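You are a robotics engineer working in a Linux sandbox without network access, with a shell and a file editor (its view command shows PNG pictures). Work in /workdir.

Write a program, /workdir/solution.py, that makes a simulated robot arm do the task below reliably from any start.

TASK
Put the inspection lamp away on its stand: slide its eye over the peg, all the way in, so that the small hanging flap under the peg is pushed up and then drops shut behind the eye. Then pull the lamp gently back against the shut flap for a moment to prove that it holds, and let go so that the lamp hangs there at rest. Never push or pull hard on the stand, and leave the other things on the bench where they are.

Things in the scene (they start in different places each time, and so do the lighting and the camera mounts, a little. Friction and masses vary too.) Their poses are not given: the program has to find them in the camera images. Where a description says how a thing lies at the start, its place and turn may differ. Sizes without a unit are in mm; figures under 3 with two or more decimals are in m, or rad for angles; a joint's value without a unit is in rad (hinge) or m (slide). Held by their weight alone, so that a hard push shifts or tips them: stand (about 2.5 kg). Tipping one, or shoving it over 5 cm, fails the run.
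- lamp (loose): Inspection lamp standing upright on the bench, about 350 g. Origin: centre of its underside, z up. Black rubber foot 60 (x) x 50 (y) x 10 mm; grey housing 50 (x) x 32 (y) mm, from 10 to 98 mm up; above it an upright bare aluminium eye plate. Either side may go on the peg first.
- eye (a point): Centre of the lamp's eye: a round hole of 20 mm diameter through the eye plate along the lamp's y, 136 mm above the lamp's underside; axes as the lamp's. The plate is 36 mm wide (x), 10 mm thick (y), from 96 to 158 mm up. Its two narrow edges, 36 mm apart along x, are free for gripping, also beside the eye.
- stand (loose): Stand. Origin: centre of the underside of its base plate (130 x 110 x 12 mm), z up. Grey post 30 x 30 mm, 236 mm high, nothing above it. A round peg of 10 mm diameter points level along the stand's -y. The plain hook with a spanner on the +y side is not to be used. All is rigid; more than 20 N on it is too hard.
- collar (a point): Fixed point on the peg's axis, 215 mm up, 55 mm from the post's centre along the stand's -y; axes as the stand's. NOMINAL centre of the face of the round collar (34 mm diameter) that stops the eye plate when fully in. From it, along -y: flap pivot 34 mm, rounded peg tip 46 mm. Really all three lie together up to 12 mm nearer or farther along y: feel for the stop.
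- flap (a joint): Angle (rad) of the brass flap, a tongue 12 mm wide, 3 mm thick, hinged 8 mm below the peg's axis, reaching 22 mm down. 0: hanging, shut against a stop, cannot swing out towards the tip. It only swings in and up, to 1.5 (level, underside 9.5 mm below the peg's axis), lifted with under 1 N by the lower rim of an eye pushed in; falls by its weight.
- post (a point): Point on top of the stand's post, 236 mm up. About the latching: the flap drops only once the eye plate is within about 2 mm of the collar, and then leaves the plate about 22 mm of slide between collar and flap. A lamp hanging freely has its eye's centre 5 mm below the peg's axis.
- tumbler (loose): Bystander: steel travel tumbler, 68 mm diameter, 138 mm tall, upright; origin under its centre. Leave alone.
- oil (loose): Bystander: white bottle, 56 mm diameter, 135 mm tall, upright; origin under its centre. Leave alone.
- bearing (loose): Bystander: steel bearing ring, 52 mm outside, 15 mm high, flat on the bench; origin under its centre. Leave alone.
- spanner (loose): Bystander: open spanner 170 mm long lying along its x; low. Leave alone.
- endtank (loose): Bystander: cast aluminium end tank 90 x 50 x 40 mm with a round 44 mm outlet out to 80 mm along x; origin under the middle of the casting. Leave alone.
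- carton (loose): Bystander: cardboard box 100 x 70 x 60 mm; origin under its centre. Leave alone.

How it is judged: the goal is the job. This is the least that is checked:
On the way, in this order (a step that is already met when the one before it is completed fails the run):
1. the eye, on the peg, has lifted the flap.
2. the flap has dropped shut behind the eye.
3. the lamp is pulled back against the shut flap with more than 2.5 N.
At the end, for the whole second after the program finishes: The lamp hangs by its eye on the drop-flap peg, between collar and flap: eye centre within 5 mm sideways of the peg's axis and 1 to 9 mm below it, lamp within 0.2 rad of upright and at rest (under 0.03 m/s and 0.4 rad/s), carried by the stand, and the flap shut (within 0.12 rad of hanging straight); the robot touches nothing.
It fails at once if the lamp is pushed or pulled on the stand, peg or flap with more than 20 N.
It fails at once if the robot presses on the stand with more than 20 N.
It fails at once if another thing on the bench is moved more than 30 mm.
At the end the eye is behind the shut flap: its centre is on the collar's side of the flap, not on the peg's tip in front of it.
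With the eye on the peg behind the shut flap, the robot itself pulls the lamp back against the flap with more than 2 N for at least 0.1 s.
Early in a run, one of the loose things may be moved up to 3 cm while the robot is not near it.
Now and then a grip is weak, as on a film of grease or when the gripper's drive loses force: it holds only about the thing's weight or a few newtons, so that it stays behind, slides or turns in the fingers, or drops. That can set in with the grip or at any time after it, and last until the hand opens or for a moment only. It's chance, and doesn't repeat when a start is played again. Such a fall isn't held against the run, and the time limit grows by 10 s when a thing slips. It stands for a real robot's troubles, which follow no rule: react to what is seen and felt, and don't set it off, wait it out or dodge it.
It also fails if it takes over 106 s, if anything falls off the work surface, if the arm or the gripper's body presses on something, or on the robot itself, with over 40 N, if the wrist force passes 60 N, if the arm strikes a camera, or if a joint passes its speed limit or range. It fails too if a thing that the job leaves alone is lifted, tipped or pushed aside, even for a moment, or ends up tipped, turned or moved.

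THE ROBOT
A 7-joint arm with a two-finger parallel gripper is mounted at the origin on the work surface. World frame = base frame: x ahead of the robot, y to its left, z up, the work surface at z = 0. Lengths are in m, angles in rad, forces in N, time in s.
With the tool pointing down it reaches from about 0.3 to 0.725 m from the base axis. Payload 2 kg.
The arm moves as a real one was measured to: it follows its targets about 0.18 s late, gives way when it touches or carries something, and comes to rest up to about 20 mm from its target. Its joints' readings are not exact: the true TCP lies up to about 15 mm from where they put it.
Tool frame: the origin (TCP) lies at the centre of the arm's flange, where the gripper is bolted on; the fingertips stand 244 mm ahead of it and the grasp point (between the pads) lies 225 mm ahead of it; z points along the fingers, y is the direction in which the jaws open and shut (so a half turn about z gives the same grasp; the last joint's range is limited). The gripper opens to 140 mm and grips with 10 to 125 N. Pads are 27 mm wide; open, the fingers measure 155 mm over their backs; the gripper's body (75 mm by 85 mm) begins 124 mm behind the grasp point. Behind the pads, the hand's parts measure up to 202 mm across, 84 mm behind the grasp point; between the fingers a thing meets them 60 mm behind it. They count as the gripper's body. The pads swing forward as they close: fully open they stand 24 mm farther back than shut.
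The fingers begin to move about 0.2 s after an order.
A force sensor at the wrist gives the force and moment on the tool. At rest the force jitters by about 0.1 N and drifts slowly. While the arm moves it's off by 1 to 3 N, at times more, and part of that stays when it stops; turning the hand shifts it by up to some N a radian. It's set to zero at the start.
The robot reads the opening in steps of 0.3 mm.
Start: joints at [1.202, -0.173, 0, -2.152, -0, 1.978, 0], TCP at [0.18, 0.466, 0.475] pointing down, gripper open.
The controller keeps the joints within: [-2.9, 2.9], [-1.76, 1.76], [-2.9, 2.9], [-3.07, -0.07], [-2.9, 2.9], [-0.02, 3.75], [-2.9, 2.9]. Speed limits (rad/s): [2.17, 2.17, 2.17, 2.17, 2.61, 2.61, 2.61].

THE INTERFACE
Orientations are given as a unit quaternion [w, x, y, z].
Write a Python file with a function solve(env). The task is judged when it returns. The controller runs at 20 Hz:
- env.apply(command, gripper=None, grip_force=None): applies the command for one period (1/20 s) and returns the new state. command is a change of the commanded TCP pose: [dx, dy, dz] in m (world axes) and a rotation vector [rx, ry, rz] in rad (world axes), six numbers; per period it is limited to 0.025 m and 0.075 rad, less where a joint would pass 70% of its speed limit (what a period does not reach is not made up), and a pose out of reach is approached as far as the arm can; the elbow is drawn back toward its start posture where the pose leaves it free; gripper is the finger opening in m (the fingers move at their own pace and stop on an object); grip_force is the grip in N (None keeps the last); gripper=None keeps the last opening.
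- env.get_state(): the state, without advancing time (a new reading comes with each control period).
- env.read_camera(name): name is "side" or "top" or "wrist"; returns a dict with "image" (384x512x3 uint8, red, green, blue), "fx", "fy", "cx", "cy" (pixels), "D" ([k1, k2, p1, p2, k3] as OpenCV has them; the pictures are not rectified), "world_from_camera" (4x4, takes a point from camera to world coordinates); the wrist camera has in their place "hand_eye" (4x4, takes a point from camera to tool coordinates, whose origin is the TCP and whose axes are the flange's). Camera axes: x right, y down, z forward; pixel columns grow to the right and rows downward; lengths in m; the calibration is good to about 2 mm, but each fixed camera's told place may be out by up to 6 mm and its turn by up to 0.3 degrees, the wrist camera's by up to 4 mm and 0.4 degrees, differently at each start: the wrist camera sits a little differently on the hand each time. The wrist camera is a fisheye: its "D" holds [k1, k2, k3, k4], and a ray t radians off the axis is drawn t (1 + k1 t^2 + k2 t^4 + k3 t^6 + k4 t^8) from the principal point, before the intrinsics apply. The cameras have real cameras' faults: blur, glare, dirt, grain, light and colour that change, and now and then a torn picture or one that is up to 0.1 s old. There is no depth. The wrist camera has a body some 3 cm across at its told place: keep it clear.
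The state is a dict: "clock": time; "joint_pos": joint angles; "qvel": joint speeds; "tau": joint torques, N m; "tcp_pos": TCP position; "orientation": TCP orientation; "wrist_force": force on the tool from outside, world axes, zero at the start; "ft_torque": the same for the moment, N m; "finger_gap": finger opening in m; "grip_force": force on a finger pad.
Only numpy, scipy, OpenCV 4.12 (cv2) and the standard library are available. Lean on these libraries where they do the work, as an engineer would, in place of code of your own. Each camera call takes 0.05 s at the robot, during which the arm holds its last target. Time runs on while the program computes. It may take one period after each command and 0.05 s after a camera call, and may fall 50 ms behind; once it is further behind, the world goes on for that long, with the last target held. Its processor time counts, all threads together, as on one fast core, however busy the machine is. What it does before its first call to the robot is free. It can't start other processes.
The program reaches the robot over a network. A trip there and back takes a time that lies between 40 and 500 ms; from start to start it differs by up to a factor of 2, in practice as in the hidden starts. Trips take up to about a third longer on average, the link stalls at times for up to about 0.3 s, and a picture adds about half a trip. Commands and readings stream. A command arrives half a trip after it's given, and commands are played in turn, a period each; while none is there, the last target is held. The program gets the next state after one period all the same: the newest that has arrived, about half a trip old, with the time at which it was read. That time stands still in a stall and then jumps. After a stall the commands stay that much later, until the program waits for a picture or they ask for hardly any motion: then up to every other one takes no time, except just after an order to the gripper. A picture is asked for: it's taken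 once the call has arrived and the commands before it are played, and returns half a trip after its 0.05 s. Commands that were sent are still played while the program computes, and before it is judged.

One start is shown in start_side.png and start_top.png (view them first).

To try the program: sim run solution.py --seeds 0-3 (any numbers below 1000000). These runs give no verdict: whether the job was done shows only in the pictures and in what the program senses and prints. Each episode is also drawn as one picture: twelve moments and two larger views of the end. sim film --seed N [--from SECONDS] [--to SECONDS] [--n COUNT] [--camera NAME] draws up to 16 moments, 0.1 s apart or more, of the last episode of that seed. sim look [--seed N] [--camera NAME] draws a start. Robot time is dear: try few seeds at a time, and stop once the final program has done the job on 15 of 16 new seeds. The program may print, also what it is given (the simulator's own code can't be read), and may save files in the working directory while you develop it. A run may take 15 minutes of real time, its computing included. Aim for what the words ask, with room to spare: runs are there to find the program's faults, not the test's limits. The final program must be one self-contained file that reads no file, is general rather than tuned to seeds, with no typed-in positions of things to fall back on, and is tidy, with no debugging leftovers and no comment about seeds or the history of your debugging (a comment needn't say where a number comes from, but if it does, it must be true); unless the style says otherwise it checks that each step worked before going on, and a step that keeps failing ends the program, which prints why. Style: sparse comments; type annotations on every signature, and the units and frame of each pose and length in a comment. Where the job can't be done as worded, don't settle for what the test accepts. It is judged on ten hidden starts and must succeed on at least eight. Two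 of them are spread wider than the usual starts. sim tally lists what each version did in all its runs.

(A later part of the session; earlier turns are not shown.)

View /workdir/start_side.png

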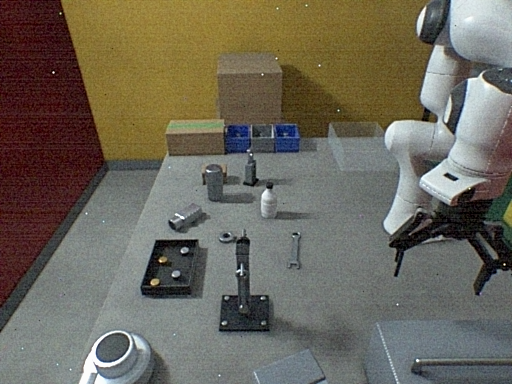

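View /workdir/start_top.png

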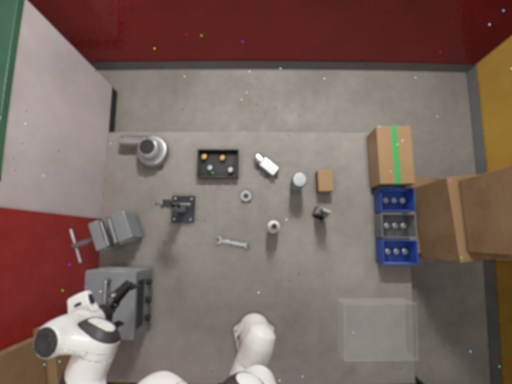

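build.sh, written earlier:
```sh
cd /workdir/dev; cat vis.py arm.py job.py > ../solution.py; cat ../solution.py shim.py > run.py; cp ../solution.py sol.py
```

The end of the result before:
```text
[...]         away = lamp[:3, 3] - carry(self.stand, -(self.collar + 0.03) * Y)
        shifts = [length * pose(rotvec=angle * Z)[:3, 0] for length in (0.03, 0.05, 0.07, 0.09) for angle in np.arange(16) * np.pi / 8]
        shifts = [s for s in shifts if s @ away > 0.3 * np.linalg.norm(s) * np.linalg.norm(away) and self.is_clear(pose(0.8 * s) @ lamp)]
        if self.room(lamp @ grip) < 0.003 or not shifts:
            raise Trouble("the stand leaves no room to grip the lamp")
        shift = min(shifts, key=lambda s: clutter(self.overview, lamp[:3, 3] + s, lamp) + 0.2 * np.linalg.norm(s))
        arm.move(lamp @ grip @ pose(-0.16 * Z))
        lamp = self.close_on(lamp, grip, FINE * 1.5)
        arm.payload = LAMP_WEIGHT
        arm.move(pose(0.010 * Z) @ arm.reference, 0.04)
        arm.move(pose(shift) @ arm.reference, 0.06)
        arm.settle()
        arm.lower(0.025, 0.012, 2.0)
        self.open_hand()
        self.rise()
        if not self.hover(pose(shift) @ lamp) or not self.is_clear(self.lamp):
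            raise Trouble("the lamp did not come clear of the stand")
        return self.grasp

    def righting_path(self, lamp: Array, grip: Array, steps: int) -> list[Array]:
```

```bash
cd /workdir; cat dev/build.sh; cat dev/job.py
```

```bash
cd /workdir; cat dev/vis.py dev/arm.py; sim tally
```

```text
cd /workdir/dev; cat vis.py arm.py job.py > ../solution.py; cat ../solution.py shim.py > run.py; cp ../solution.py sol.py


# ---------------------------------------------------------------- grips and room

WIDE, OPEN, SHUT = 0.140, 0.060, 0.024  # m of opening; SHUT keeps the fingers off the peg should the plate escape them
GRIP_FORCE = 50.0  # N
LAMP_WEIGHT = 3.4  # N
HALF_PLATE = 0.005  # m
FLAP_SLIDE = 0.0225  # m, that the plate can slide between collar and shut flap
CARRY_HEIGHT = 0.165  # m, of the lamp's underside over the bench: above the tallest bystander
HIGH = CARRY_HEIGHT + EYE[2] - PEG_HEIGHT  # m, of the carried eye over the peg's axis
LEAN = 0.2  # rad, of the foot toward the stand on the way down, so that it misses things in front of the peg
HALF_TURN = pose(rotvec=np.pi * Z)
DOWN = pose(rotvec=np.pi * X)  # world_from_tool with the tool pointing down
# lamp_from_tool: on the plate's narrow edges, camera on the lamp's +y side. The plate's +y face stands 2 mm
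# proud of the pads, or they would meet the collar before it does.
GRIP = pose((0, -0.0108, 0.359), -np.pi / 2 * Z) @ DOWN
SWIVEL = EYE + 0.006 * Z  # m, lamp frame: where a fallen lamp is taken

# Spreads for fit: three lengths (m) and three angles (rad) in the thing's frame.
ROUGH = np.array([0.008, 0.008, 0.007, 0.02, 0.02, 0.10])
FINE = np.array([0.004, 0.004, 0.003, 0.01, 0.01, 0.03])
LEVELLED = np.array([0.004, 0.004, 0.0004, 0.01, 0.01, 0.03])
IN_HAND = np.array([0.001, 0.004, 0.005, 0.08, 0.01, 0.02])
HANGING = np.array([0.002, 0.002, 0.0005, 0.001, 0.001, 0.01])
SWINGING = np.array([0.002, 0.002, 0.0005, 0.03, 0.03, 0.05])
FOUND, SEEN = 0.45, 0.36  # least scores of a thing found by searching, and of one seen where it is expected

# Views (world_from_tool) that sweep the bench within reach, on the robot's left and on its right.
LEFT_VIEWS = [pose((x, y, 0.58), -0.06 * Y) @ DOWN for x, y in [(0.56, 0.23), (0.60, 0.32), (0.46, 0.25), (0.62, 0.10)]]
RIGHT_VIEWS = [pose((x, y, 0.58)) @ DOWN for x, y in [(0.57, -0.13), (0.50, -0.30), (0.64, 0.0), (0.46, 0.03), (0.62, -0.26)]]


def turned(attitude: Array, angles: Array) -> list[Array]:
    return [pose(rotvec=angle * Z) @ attitude for angle in angles]


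def lies_flat(lamp: Array) -> bool:
    """Whether a lying lamp (world_from_lamp) is on a broad side."""
    return bool(abs(lamp[2, 1]) > 0.7)


def lying(lamp: Array, bench: float) -> Array:
    """The pose nearest to lamp (world_from_lamp) that rests on the edges of foot and housing on a bench at this z (m)."""
    if lies_flat(lamp):
        side = pose(0.026 * Z, (np.pi / 2 + 0.102) * X) @ (np.eye(4) if lamp[2, 1] > 0 else HALF_TURN)
    else:
        side = pose(0.0305 * Z, (np.pi / 2 + 0.057) * X) @ pose(rotvec=np.sign(lamp[2, 0]) * np.pi / 2 * Z)
    return pose((lamp[0, 3], lamp[1, 3], bench), np.arctan2(lamp[0, 2], -lamp[1, 2]) * Z) @ side


def righting(lamp: Array, share: float) -> Array:
    """Motion (world frame) that tips a lying lamp (world_from_lamp) this share of the way up over its foot's edge."""
    edge = -np.sign(lamp[2, 1]) * 0.025 * Y if lies_flat(lamp) else -np.sign(lamp[2, 0]) * 0.030 * X  # m, lamp frame
    hinge, axis = carry(lamp, edge), np.cross(lamp[:3, 2], Z)
    return pose(hinge, share * np.arccos(lamp[2, 2]) * axis / np.linalg.norm(axis)) @ pose(-hinge)


def nearby(view: View, model: Callable[[float], Model], last: Array) -> list[Array]:
    """First guesses (world_from_thing) for a thing that may have been moved a little from last (world_from_thing)."""
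    attitudes = turned(pose(-last[:3, 3] * (1, 1, 0)) @ last, np.arange(-3, 4) * 0.1)
    return [last] + search(view, model(0.012), attitudes, last[:2, 3], 0.06, 4)


def best_match(view: View, model: Callable[[float], Model], candidates: list[Array]) -> tuple[Array, float]:
    """The best fit (world_from_thing) from several first guesses, and its score."""
    polished = [polish(view, model(0.004), guess, ROUGH, guess) for guess in candidates]
    ranked = sorted(zip(polished, candidates), key=lambda pair: -view.score(model(0.004), pair[0]))
    fits = [fit(view, model(0.004), guess, ROUGH) for _, guess in ranked[:3]]
    return max(fits, key=lambda entry: entry[1], default=(np.eye(4), 0.0))


def best_lamp(view: View, guesses: list[Array], fallen: bool) -> tuple[Array, float]:
    """The best fit (world_from_lamp) and its score; a lamp that has fallen may also stand tilted on something."""
    best = best_match(view, lamp_model, guesses)
    if fallen and best[1] < 0.63:
        tilts = [pose(0.025 * abs(angle) * Z, angle * axis) for angle in np.arange(-7, 8) * 0.05 for axis in (X, Y)]
        tilted = [guess @ tilt for guess in [g for g in guesses if g[2, 2] > 0.7][:3] for tilt in tilts]
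        model = lamp_model(0.006)
        tilted = sorted((polish(view, model, g, ROUGH, g) for g in tilted), key=lambda lamp: -view.score(model, lamp))
        best = max(best, best_match(view, lamp_model, tilted[:3]), key=lambda entry: entry[1])
    return best


def hand_clearance(tool_from_stand: Array, stand_points: Array) -> float:
    """Room (m) between points (m, stand frame) and the half-open hand as it comes in along its z to this pose."""
    x, y, z = carry(tool_from_stand, stand_points).T
    # The hand's sections, each reaching up to a z: (z, least x, greatest x, half width in y); m, tool frame.
    sections = [(0.250, -0.014, 0.014, 0.040), (0.190, -0.021, 0.021, 0.080), (0.105, -0.040, 0.040, 0.046),
                (0.045, -0.092, 0.0, 0.035), (0.015, -0.058, 0.058, 0.058)]
    return min(np.max([z - front, low - x, x - high, np.abs(y) - half], axis=0).min() for front, low, high, half in sections)


def clutter(view: View, spot: Array, lamp: Array) -> float:
    """0 to 1: how much of the bench around spot (m, world) is hidden or shows edges, lamp (world_from_lamp) aside."""
    ticks = np.arange(-0.05, 0.051, 0.002)
    patch = spot + np.array([(x, y, 0) for x in ticks for y in ticks if np.hypot(x, y) < 0.05])
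    pixels = project(carry(inverse(view.world_from_camera), patch))
    own = np.zeros((HEIGHT, WIDTH), np.uint8)
    cv2.fillConvexPoly(own, cv2.convexHull(view.outline(lamp_model(0.004), lamp)[1].astype(np.int32)), 1)
    edges = np.hypot(sample(view.gx, pixels), sample(view.gy, pixels)) > view.faint
    edges &= sample(cv2.dilate(own, np.ones((9, 9))), pixels) == 0
    return float(np.mean(edges + 0.1 * (sample(view.usable, pixels) < 0.5)))


def beyond(value: float, band: float) -> float:
    return float(value - np.clip(value, -band, band))


# ---------------------------------------------------------------- the job

class Job:
    """Each step checks its own result and returns the next step, or raises Trouble."""

    def __init__(self, env: Any) -> None:
        self.arm = Arm(env)
        self.stand = np.eye(4)  # world_from_stand
        self.collar = COLLAR_DISTANCE  # m, along the stand's -y
        self.lamp: Array | None = None  # world_from_lamp where it last rested on the bench
        self.overview: View | None = None  # the lamp and its surroundings there
        self.hanging = np.eye(4)  # world_from_lamp where it last hung
        self.held: Array | None = None  # tool_from_lamp
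        self.seen_held = np.eye(4)  # tool_from_lamp by the picture alone, to tell slips by
        self.bench = 0.0  # m, world z that the arm's readings give the bench under the lamp
        self.weight = LAMP_WEIGHT  # N
        self.on_peg = False
        self.slipped = False
        self.wide_pictures = [env.read_camera("wrist")["image"]]
        self.free_force = np.zeros(3)  # N, world axes: the reading with the lamp held clear of everything

    def run(self) -> None:
        failures: dict[str, int] = {}
        step: Callable | None = self.survey
        while step is not None:
            try:
                step = step()
            except Trouble as trouble:
                self.arm.watch = None
                name = step.__name__
                failures[name] = failures.get(name, 0) + 1
                self.say(f"{name}: {trouble}")
                if step in (self.survey, self.find_lamp) or failures[name] > 3:
                    self.say(f"giving up: {name} keeps failing")
                    return
                step = self.recover
        self.say("the lamp hangs latched on the peg")

    def say(self, text: str) -> None:
        print(f"[{self.arm.clock:5.1f} s] {text}")

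    def look(self, learn: float = 0.0) -> View:
        view = self.arm.look()
        self.arm.anchor(learn)
        return view

    def rise(self, height: float = 0.52) -> None:
        """Backs out along the fingers until the TCP is at height (m, world z)."""
        if self.arm.reference[2, 3] < height - 0.01:
            self.arm.move(self.arm.reference @ pose((self.arm.reference[2, 3] - height) * Z))

    def open_hand(self) -> None:
        self.arm.watch = None
        self.arm.grip(OPEN)
        self.arm.payload, self.held = 0.0, None
        self.arm.hold(0.5)

    def holding(self) -> bool:
        return self.held is not None and 0.030 < self.arm.gap < 0.042

    def weak(self) -> bool:
        return self.arm.state["grip_force"] < 0.6 * GRIP_FORCE

    def watch_grip(self) -> None:
        if not self.holding():
            raise Trouble("the lamp left the fingers")

    # ------------------------------------------------------------ finding things

    def survey(self) -> Callable:
        arm, attitudes = self.arm, turned(np.eye(4), np.arange(-9, 10) * 0.13)
        for viewpoint in LEFT_VIEWS + RIGHT_VIEWS[:1]:
            arm.move(viewpoint, via=np.r_[arm.reference[:2, 3], 0.40] if arm.reference[2, 3] < 0.5 else None)
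            view = self.look_wide()
            stand, score = best_match(view, stand_model, search(view, stand_model(0.012), attitudes, viewpoint[:2, 3], 0.26, 6))
            if score > FOUND and self.measure_stand(view, stand):
                return self.find_lamp
            if score > FOUND:
                arm.move(pose((*carry(stand, 0.03 * X - 0.07 * Y)[:2], 0.55)) @ DOWN)
                view = self.look_wide()
                if self.measure_stand(view, best_match(view, stand_model, nearby(view, stand_model, stand))[0]):
                    return self.find_lamp
        raise Trouble("the stand was not found")

    def look_wide(self) -> View:
        """A view with the hand wide open, which also corrects the camera's told place by where the pads appear."""
        arm = self.arm
        shot = arm.shoot()
        arm.anchor()
        if self.lamp is None:
            # The pads stay put from picture to picture, so in the mean the bench behind them fades.
            self.wide_pictures.append(shot["image"])
            mean = View({**shot, "image": np.mean(self.wide_pictures, 0).astype(np.uint8)}, np.eye(4), shot["hand_eye"], arm.gap)
            mean.usable = mean.inside.astype(np.float32)
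            error, score = fit(mean, pads_model(arm.gap), np.eye(4), np.array([0.003] * 3 + [0.002] * 3))
            arm.tool_from_camera = (inverse(error) if score > FOUND else np.eye(4)) @ shot["hand_eye"]
        return View(shot, arm.tcp, arm.tool_from_camera, arm.gap)

    def measure_stand(self, view: View, stand: Array) -> bool:
        """Finds how far out the collar sits on a stand seen at this pose (world_from_stand), then refits the whole."""
        collars = COLLAR_DISTANCE + np.arange(-13, 14) * 0.001
        scores = [view.score(peg_model(0.003, collar), stand) for collar in collars]
        collar = float(collars[np.argmax(scores)])
        stand, score = fit(view, stand_model(0.004, collar), stand, FINE)
        if score < SEEN or view.score(peg_model(0.003, collar), stand) < 0.25:
            return False
        self.stand, self.collar = stand, collar
        return True

    def find_lamp(self) -> Callable:
        attitudes, viewpoints = turned(np.eye(4), np.arange(12) * np.pi / 12), RIGHT_VIEWS + LEFT_VIEWS[:1]
        if self.lamp is not None:
            for side in (pose(rotvec=np.pi / 2 * X), pose(rotvec=np.pi / 2 * Y)):
                attitudes += turned(lying(side, 0.0), np.arange(24) * np.pi / 12)
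            below = self.arm.reference[:2, 3]
            viewpoints = [pose((*np.minimum(below + (0.04, 0), 0.6), 0.56)) @ DOWN] + viewpoints
        self.rise()
        for count, viewpoint in enumerate(viewpoints):
            self.arm.grip(WIDE)
            self.arm.move(viewpoint)
            view = self.look_wide()
            guesses = search(view, lamp_model(0.012), attitudes, viewpoint[:2, 3] - (0.04, 0), 0.26, 40)
            guesses = [g for g in guesses if np.any(np.abs((inverse(self.stand) @ g)[:2, 3]) > (0.075, 0.065))]
            lamp, score = best_lamp(view, guesses[:8], self.lamp is not None)
            if score > FOUND and self.hover(lamp, 0.57 - 0.02 * count):
                return self.grasp if self.lamp[2, 2] > 0.7 else self.right_lamp
        raise Trouble("the lamp was not found")

    def hover(self, lamp: Array, least_score: float = 0.52) -> bool:
        """Takes a second look at lamp (world_from_lamp) from above the place to grip it."""
        self.arm.grip(OPEN)
        if lamp[2, 2] > 0.7:
            lamp = min(lamp, lamp @ HALF_TURN, key=lambda way: abs(wrist_angle(way @ GRIP) - 0.9))
            self.arm.move(lamp @ pose((0, 0.03, 0.16)) @ GRIP)
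        else:
            self.arm.move(self.lying_grip(lamp)[0] @ pose(-0.29 * Z))
        view = self.look()
        lamp, score = best_lamp(view, nearby(view, lamp_model, lamp), self.lamp is not None)
        if score > least_score:
            self.lamp, self.overview = lamp, view
        return score > least_score

    def stand_points(self) -> Array:
        """Points (m, stand frame) along the post, the hook, and the peg with its flap."""
        tip = -self.collar - PEG_LENGTH
        lines = [((x, y, 0.012), (x, y, 0.236)) for x in (-0.015, 0.015) for y in (-0.015, 0.015)]
        lines += [((x, 0.06, z), (x, tip + back, z)) for x in (-0.006, 0.006) for z, back in ((0.215, 0), (0.185, 0.010))]
        return np.vstack([np.linspace(start, end, 20) for start, end in lines])

    def room(self, tool: Array) -> float:
        """Room (m) between the stand and the hand on its way to tool (world_from_tool)."""
        return hand_clearance(inverse(tool) @ self.stand, self.stand_points())

    def is_clear(self, lamp: Array) -> bool:
        """Whether a lamp standing here (world_from_lamp) can be gripped and lifted past the stand."""
        points = carry(inverse(lamp) @ self.stand, self.stand_points())
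        return self.room(lamp @ GRIP) > 0.010 and (np.abs(points[:, :2]) - (0.030, 0.025)).max(1).min() > 0.014

    # ------------------------------------------------------------ taking the lamp

    def close_on(self, lamp: Array, grip: Array, spread: Array) -> Array:
        """Comes in along the fingers to grip (lamp_from_tool) on lamp (world_from_lamp), steering by sight,
        and closes the hand. Returns the lamp's pose as last seen."""
< truncated lines 274-347 >
...mp (world_from_lamp) up. Its weight swivels it
        in the fingers at first; toward the end, where that fails, the hand turns along with it."""
        place = carry(lamp, SWIVEL)
        turn = min(0.45 if lies_flat(lamp) else 0.8, 1.0 - grip[:3, 2] @ lamp[:3, 2]) * np.cross(lamp[:3, 2], Z)
        shares = (1 - np.cos(np.linspace(0, np.pi, steps))) / 2
        return [pose(carry(righting(lamp, u), place) - 0.008 * u ** 3 * Z, u ** 3 * turn) @ pose(-place) @ grip for u in shares]

    def lying_grip(self, lamp: Array) -> tuple[Array, float]:
        """world_from_tool with the fingertips at the plate of a lying lamp (world_from_lamp), leaning only if it must,
        and the room (m) it has from the stand while it rights the lamp."""
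        along, place = np.arctan2(lamp[1, 2], lamp[0, 2]), carry(lamp, SWIVEL)
        grips = [pose(place, along * Z) @ pose(rotvec=lean * Y) @ pose(fingertip_reach(OPEN) * Z, turn * Z) @ DOWN
                 for lean in (0, 0.25, -0.25, 0.5, -0.5) for turn in (0, np.pi)]
        rated = [(grip, min(map(self.room, self.righting_path(lamp, grip, 7)))) for grip in grips if abs(wrist_angle(grip)) < 2.6]
        return max(rated, key=lambda pair: min(pair[1], 0.015) - 0.03 * pair[0][2, 2] - 0.001 * abs(wrist_angle(pair[0])))

    def right_lamp(self) -> Callable:
        """Stands a fallen lamp up over the edge of its foot, with a grip so light that the plate swivels in it."""
        arm, guess = self.arm, lying(self.lamp, self.bench)
        grip, room = self.lying_grip(guess)
        if room < 0.003:
            raise Trouble("the fallen lamp lies too near the stand")
        arm.move(grip @ pose(-0.25 * Z))
        arm.move(grip @ pose(-0.05 * Z))
        upward = np.abs(guess[2, :3])
        lamp, score = fit(self.look(), lamp_model(0.003), guess, np.r_[0.006 - 0.0045 * upward, 0.02 + 0.03 * upward])
        if score < SEEN:
            raise Trouble("the fallen lamp is not where it was")
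        arm.move(pose(carry(lamp, SWIVEL) - carry(guess, SWIVEL) + 0.004 * Z) @ grip, 0.06)
        arm.settle()
        flat, unloaded = lies_flat(lamp), arm.force()[2]
        if arm.lower(0.028 if flat else 0.014, 0.015, 2.5):
            arm.move(pose(0.004 * Z) @ arm.tcp, 0.03)
        arm.grip(SHUT if flat else 0.0, 10.0)
        arm.hold(0.5)
        for tool in self.righting_path(lamp, arm.reference, 76):
            arm.step(tool)
        arm.settle()
        if arm.force()[2] - unloaded < -0.6 * self.weight:
            arm.lower(0.03, 0.02, 1.5)
        self.open_hand()
        self.rise(0.47)
        if not self.hover(righting(lamp, 1.0) @ lamp):
            raise Trouble("the lamp did not stand up")
        return self.grasp

    # ------------------------------------------------------------ at the stand

    def eye_at(self, out: float, height: float, lean: float = 0.0) -> Array:
        """world_from_tool that puts the eye out (m) in front of the peg's tip and height (m) over its axis,
        with the lamp's foot swung toward the stand by lean (rad)."""
        place = (0, -self.collar - PEG_LENGTH - out, PEG_HEIGHT + height)
        return self.stand @ pose(place, lean * X) @ pose(-EYE) @ inverse(self.held)

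    def eye(self, tool: Array) -> Array:
        """The held eye's centre (m, stand axes) from the middle of the collar's face, with the hand at tool (world_from_tool)."""
        return carry(inverse(self.stand) @ tool @ self.held, EYE) - (0, -self.collar, PEG_HEIGHT)

    def felt(self) -> Array:
        """Force of the stand on the lamp; N, stand axes."""
        return (self.arm.force() - self.free_force) @ self.stand[:3, :3]

    def look_held(self, learn: float = 0.0) -> View:
        """A view that is also used to follow the lamp, should it have slid or turned in the fingers."""
        for _ in range(2):
            view = self.look(learn)
            lamp, score = fit(view, lamp_model(0.003), view.world_from_tool @ self.seen_held, IN_HAND)
            if score > SEEN:
                break
        else:
            raise Trouble("the lamp has shifted far in the fingers")
        held = inverse(view.world_from_tool) @ lamp
        change = np.abs(difference(self.seen_held @ pose(EYE), held @ pose(EYE)))
        if change[0] > 0.002 or change[2] > 0.003 or change[4] > 0.04:
            self.say("the lamp has slipped in the fingers")
            self.held, self.seen_held, self.slipped = held @ inverse(self.seen_held) @ self.held, held, True
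        return view

    def bring(self) -> Callable:
        """Carries the lamp over the bystanders and down in front of the peg."""
        arm = self.arm
        arm.watch = self.watch_grip
        arm.move(pose((self.bench + CARRY_HEIGHT - (arm.reference @ self.held)[2, 3]) * Z) @ arm.reference, 0.12)
        goal = self.eye_at(0.078, HIGH, LEAN)
        if abs(wrist_angle(goal)) > 2.8:
            raise Trouble("the wrist cannot face the peg")
        start, end = self.eye(arm.reference), self.eye(goal)
        around = carry(self.stand, np.array([start[0], end[1] - self.collar - 0.03, PEG_HEIGHT + HIGH]))
        arm.move(goal, via=around if start[1] > end[1] else None)
        for _ in range(3):
            view = self.look_held()
            stand, score = best_match(view, stand_model, nearby(view, stand_model, self.stand))
            if score > SEEN and self.measure_stand(view, stand):
                break
            arm.move(arm.reference @ pose(0.02 * Y))
        else:
            raise Trouble("the stand is not where it was")
        # The bench is level, so the height it had under the lamp is weighed in against the picture's.
        self.stand[2, 3] += 0.6 * (self.bench - self.stand[2, 3])
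        self.stand = fit(view, stand_model(0.004, self.collar), self.stand, LEVELLED)[0]
        arm.move(self.eye_at(0.028 + LEAN * HIGH, HIGH, LEAN))
        arm.move(self.eye_at(0.028, 0.0, LEAN), 0.08)
        return self.thread

    def slide(self, speed: float, load: float | None = None, height: float = 0.0) -> None:
        """One period along the peg at speed (m/s, stand y), giving way sideways. The eye rests on the peg with
        load (N), or without a load it keeps to height (m) over the axis."""
        force, eye = self.felt(), self.eye(self.arm.tcp)
        sideways = 0.0012 * beyond(force[0], 0.3) - 0.5 * eye[0]
        if load is None:
            upward = 0.001 * beyond(force[2], 0.4) + 0.5 * (height - eye[2])
        else:
            upward = 0.0009 * beyond(force[2] - load, 0.2)
        velocity = np.array([np.clip(sideways, -0.004, 0.004), speed, np.clip(upward, -0.004, 0.004)])
        self.arm.step(pose(self.stand[:3, :3] @ velocity * PERIOD) @ self.arm.reference)

    def thread(self) -> Callable:
        """Lines the eye up by sight, slips it over the peg's tip and lowers it onto the peg."""
        arm = self.arm
        for aim in (-0.002, -0.007, 0.003):  # m, heights of the eye over the peg's axis
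            for attempt in range(4):
                arm.move(self.eye_at(0.013, aim), 0.04)
                view = self.look_held(0.6 if attempt else 0.0)
                stand, score = fit(view, stand_model(0.004, self.collar), self.stand, LEVELLED)
                if score < SEEN:
                    continue
                self.stand = stand
                miss = difference(self.eye_at(0.013, aim) @ GRASP_POINT, arm.tcp @ GRASP_POINT)
                if np.all(np.abs(miss.reshape(2, 3) @ stand[:3, :3]) < [(0.002, 0.006, 0.002), (0.04, 0.04, 0.04)]):
                    break
            self.free_force, self.on_peg = arm.force(), True
            inside = -PEG_LENGTH + 0.005  # m, stand y from the collar: the plate covers the tip but not yet the flap
            while self.eye(arm.reference)[1] < inside and self.felt()[1] > -2.0:
                self.slide(0.013, height=aim)
            for _ in range(12):
                self.slide(0.0, height=aim)
            entered = self.eye(arm.tcp)[1] > inside - 0.005 and self.felt()[1] > -2.0
            if entered and (self.felt()[2] > 0.8 or arm.lower(0.014, 0.005, 0.7)):
                return self.let_go_early if self.slipped or self.weak() else self.latch
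            self.say("the eye missed the peg")
            arm.move(pose(-0.02 * self.stand[:3, 1]) @ arm.reference, 0.04)
            self.on_peg = False
        raise Trouble("the eye does not go over the peg")

    def press(self, way: int, stop: float, force: float, load: float | None, height: float = 0.0) -> float:
        """Slides along way times the stand's y to a stop expected at stop (m, stand y from the collar) and leans on
        it with force (N) for half a second. Returns where it stopped, or infinity if nothing stopped it there."""
        arm, deadline, leaning = self.arm, self.arm.clock + 12.0, []
        while arm.clock < deadline:
            resistance, place = -way * self.felt()[1], self.eye(arm.tcp)[1]
            if way * (place - stop) > 0.006:
                break
            leaning = leaning + [place] if resistance > 0.85 * force else []
            if len(leaning) >= 10 and abs(leaning[-10] - place) < 0.001:
                return float(place)
            near = way * (self.eye(arm.reference)[1] - stop) > 0.005 or resistance > 2.2
            self.slide(way * (0.0014 * (force - resistance) if near else 0.015), load, height)
        return np.inf

    def latch(self) -> Callable:
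        """Pushes the eye home and pulls it back against the flap. About 6 N at the peg would tip the stand."""
        self.arm.watch = self.watch_grip
        for _ in range(2):
            home = self.press(1, -HALF_PLATE, 3.6, 0.8)
            if abs(home + HALF_PLATE) > 0.006:
                raise Trouble("the plate did not come to rest against the collar")
            # Just clear of the peg, all of the pull goes into the flap.
            back = self.press(-1, home - FLAP_SLIDE, 4.2, None, self.eye(self.arm.tcp)[2] + 0.001)
            if abs(home - back - FLAP_SLIDE) < 0.005:
                self.say(f"the flap holds {self.felt()[1]:.1f} N, {1000 * (home - back):.1f} mm from the collar")
                self.hang()
                return self.check
            self.say("the flap did not stop the lamp")
        raise Trouble("the flap does not hold")

    def hang(self) -> None:
        """Rests the lamp on the peg between collar and flap, opens the hand and takes it away upward."""
        arm, middle = self.arm, -HALF_PLATE - FLAP_SLIDE / 2
        arm.watch = None
        if self.holding():
            distance = middle + 0.004 - self.eye(arm.reference)[1]
            for _ in range(round(abs(distance) / 0.018 / PERIOD)):
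                self.slide(0.018 * np.sign(distance) * (np.sign(distance) * self.felt()[1] > -3.0), 1.0)
            for period in range(60):
                arm.payload = max(0.0, arm.payload - LAMP_WEIGHT / 12)
                force = self.felt()
                if period > 20 and force[2] > 0.7 * self.weight and np.abs(force[:2]).max() < 1.2:
                    break
                self.slide(0.002 * force[1], self.weight)
        self.open_hand()
        arm.move(pose(0.075 * Z) @ arm.reference, 0.06)

    def see_hanging(self) -> Array | None:
        """If the lamp is seen to hang on the peg, its pose with any swing (stand_from_lamp)."""
        view, model = self.look(), lamp_model(0.003)
        stand, score = fit(view, stand_model(0.004), self.stand, LEVELLED)
        stand = stand if score > SEEN else self.stand
        guesses = [stand @ pose((0, -self.collar - out, PEG_HEIGHT - 0.005) - EYE) for out in np.arange(0.005, 0.043, 0.002)]
        plumb = max((polish(view, model, guess, HANGING, guess) for guess in guesses), key=lambda lamp: view.score(model, lamp))
        lamp = polish(view, model, plumb, SWINGING, plumb)
        if view.score(model, lamp) < SEEN:
            return None
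        self.stand, self.hanging = stand, plumb
        return inverse(stand) @ lamp

    def let_go_early(self) -> Callable:
        self.hang()
        return self.regrip

    def regrip(self) -> Callable:
        """Takes a fresh grip on the lamp where it hangs on the peg."""
        if self.see_hanging() is None and self.see_hanging() is None:
            self.on_peg = False
            return self.find_lamp
        self.close_on(self.hanging, GRIP, HANGING)
        self.arm.settle()
        self.watch_grip()
        self.free_force = self.free_force - self.weight * Z
        self.arm.payload = LAMP_WEIGHT
        return self.latch

    def check(self) -> None:
        """Watches the released lamp until it hangs still behind the flap."""
        sightings: list[Array] = []
        for count in range(7):
            lamp = self.see_hanging()
            if lamp is not None:
                sightings.append(lamp)
            elif count == 2 and not sightings:
                break
            swings = [np.linalg.norm(turn_between(lamp, sightings[-1])[:2]) for lamp in sightings[-3:]]
            if len(swings) == 3 and max(swings) < 0.015 or sightings and self.arm.clock > 101:
                break
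        if not sightings:
            raise Trouble("the lamp is not seen on the peg")
        if np.median([carry(lamp, EYE)[1] for lamp in sightings]) < -self.collar - 0.034:
            raise Trouble("the lamp hangs in front of the flap")

    # ------------------------------------------------------------ after trouble

    def recover(self) -> Callable:
        """Leaves the lamp at rest, on the peg or on the bench, and starts again from there."""
        arm = self.arm
        arm.settle()
        if self.on_peg:
            if arm.gap < 0.05:
                self.hang()
            else:
                self.rise(0.505)
            return self.regrip
        if self.holding():
            self.put_back()
        if arm.gap < 0.05:
            self.open_hand()
        self.rise()
        near = self.lamp is not None and np.linalg.norm((self.lamp - arm.reference)[:2, 3]) < 0.08
        return self.grasp if near and self.lamp[2, 2] > 0.7 and self.hover(self.lamp) else self.find_lamp

    def put_back(self) -> None:
        """Lowers the held lamp onto the place it came from."""
        arm, home = self.arm, self.lamp @ inverse(self.held)
        if np.linalg.norm((home - arm.reference)[:2, 3]) > 0.02:
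            if self.eye(arm.reference)[2] < HIGH / 2:
                arm.move(self.eye_at(0.038, 0.0, LEAN), 0.05)
                arm.move(self.eye_at(0.038 + LEAN * HIGH, HIGH, LEAN), 0.1)
                arm.move(self.eye_at(0.085, HIGH, LEAN))
            arm.move(pose((self.bench + CARRY_HEIGHT + 0.02 - (arm.reference @ self.held)[2, 3]) * Z) @ arm.reference, 0.12)
            arm.move(pose((CARRY_HEIGHT + 0.02) * Z) @ home)
            arm.move(pose(0.04 * Z) @ home, 0.12)
            arm.settle()
        if self.holding():
            arm.lower(arm.reference[2, 3] - home[2, 3] + 0.006, 0.02, 2.0)


def solve(env: Any) -> None:
    Job(env).run()
```

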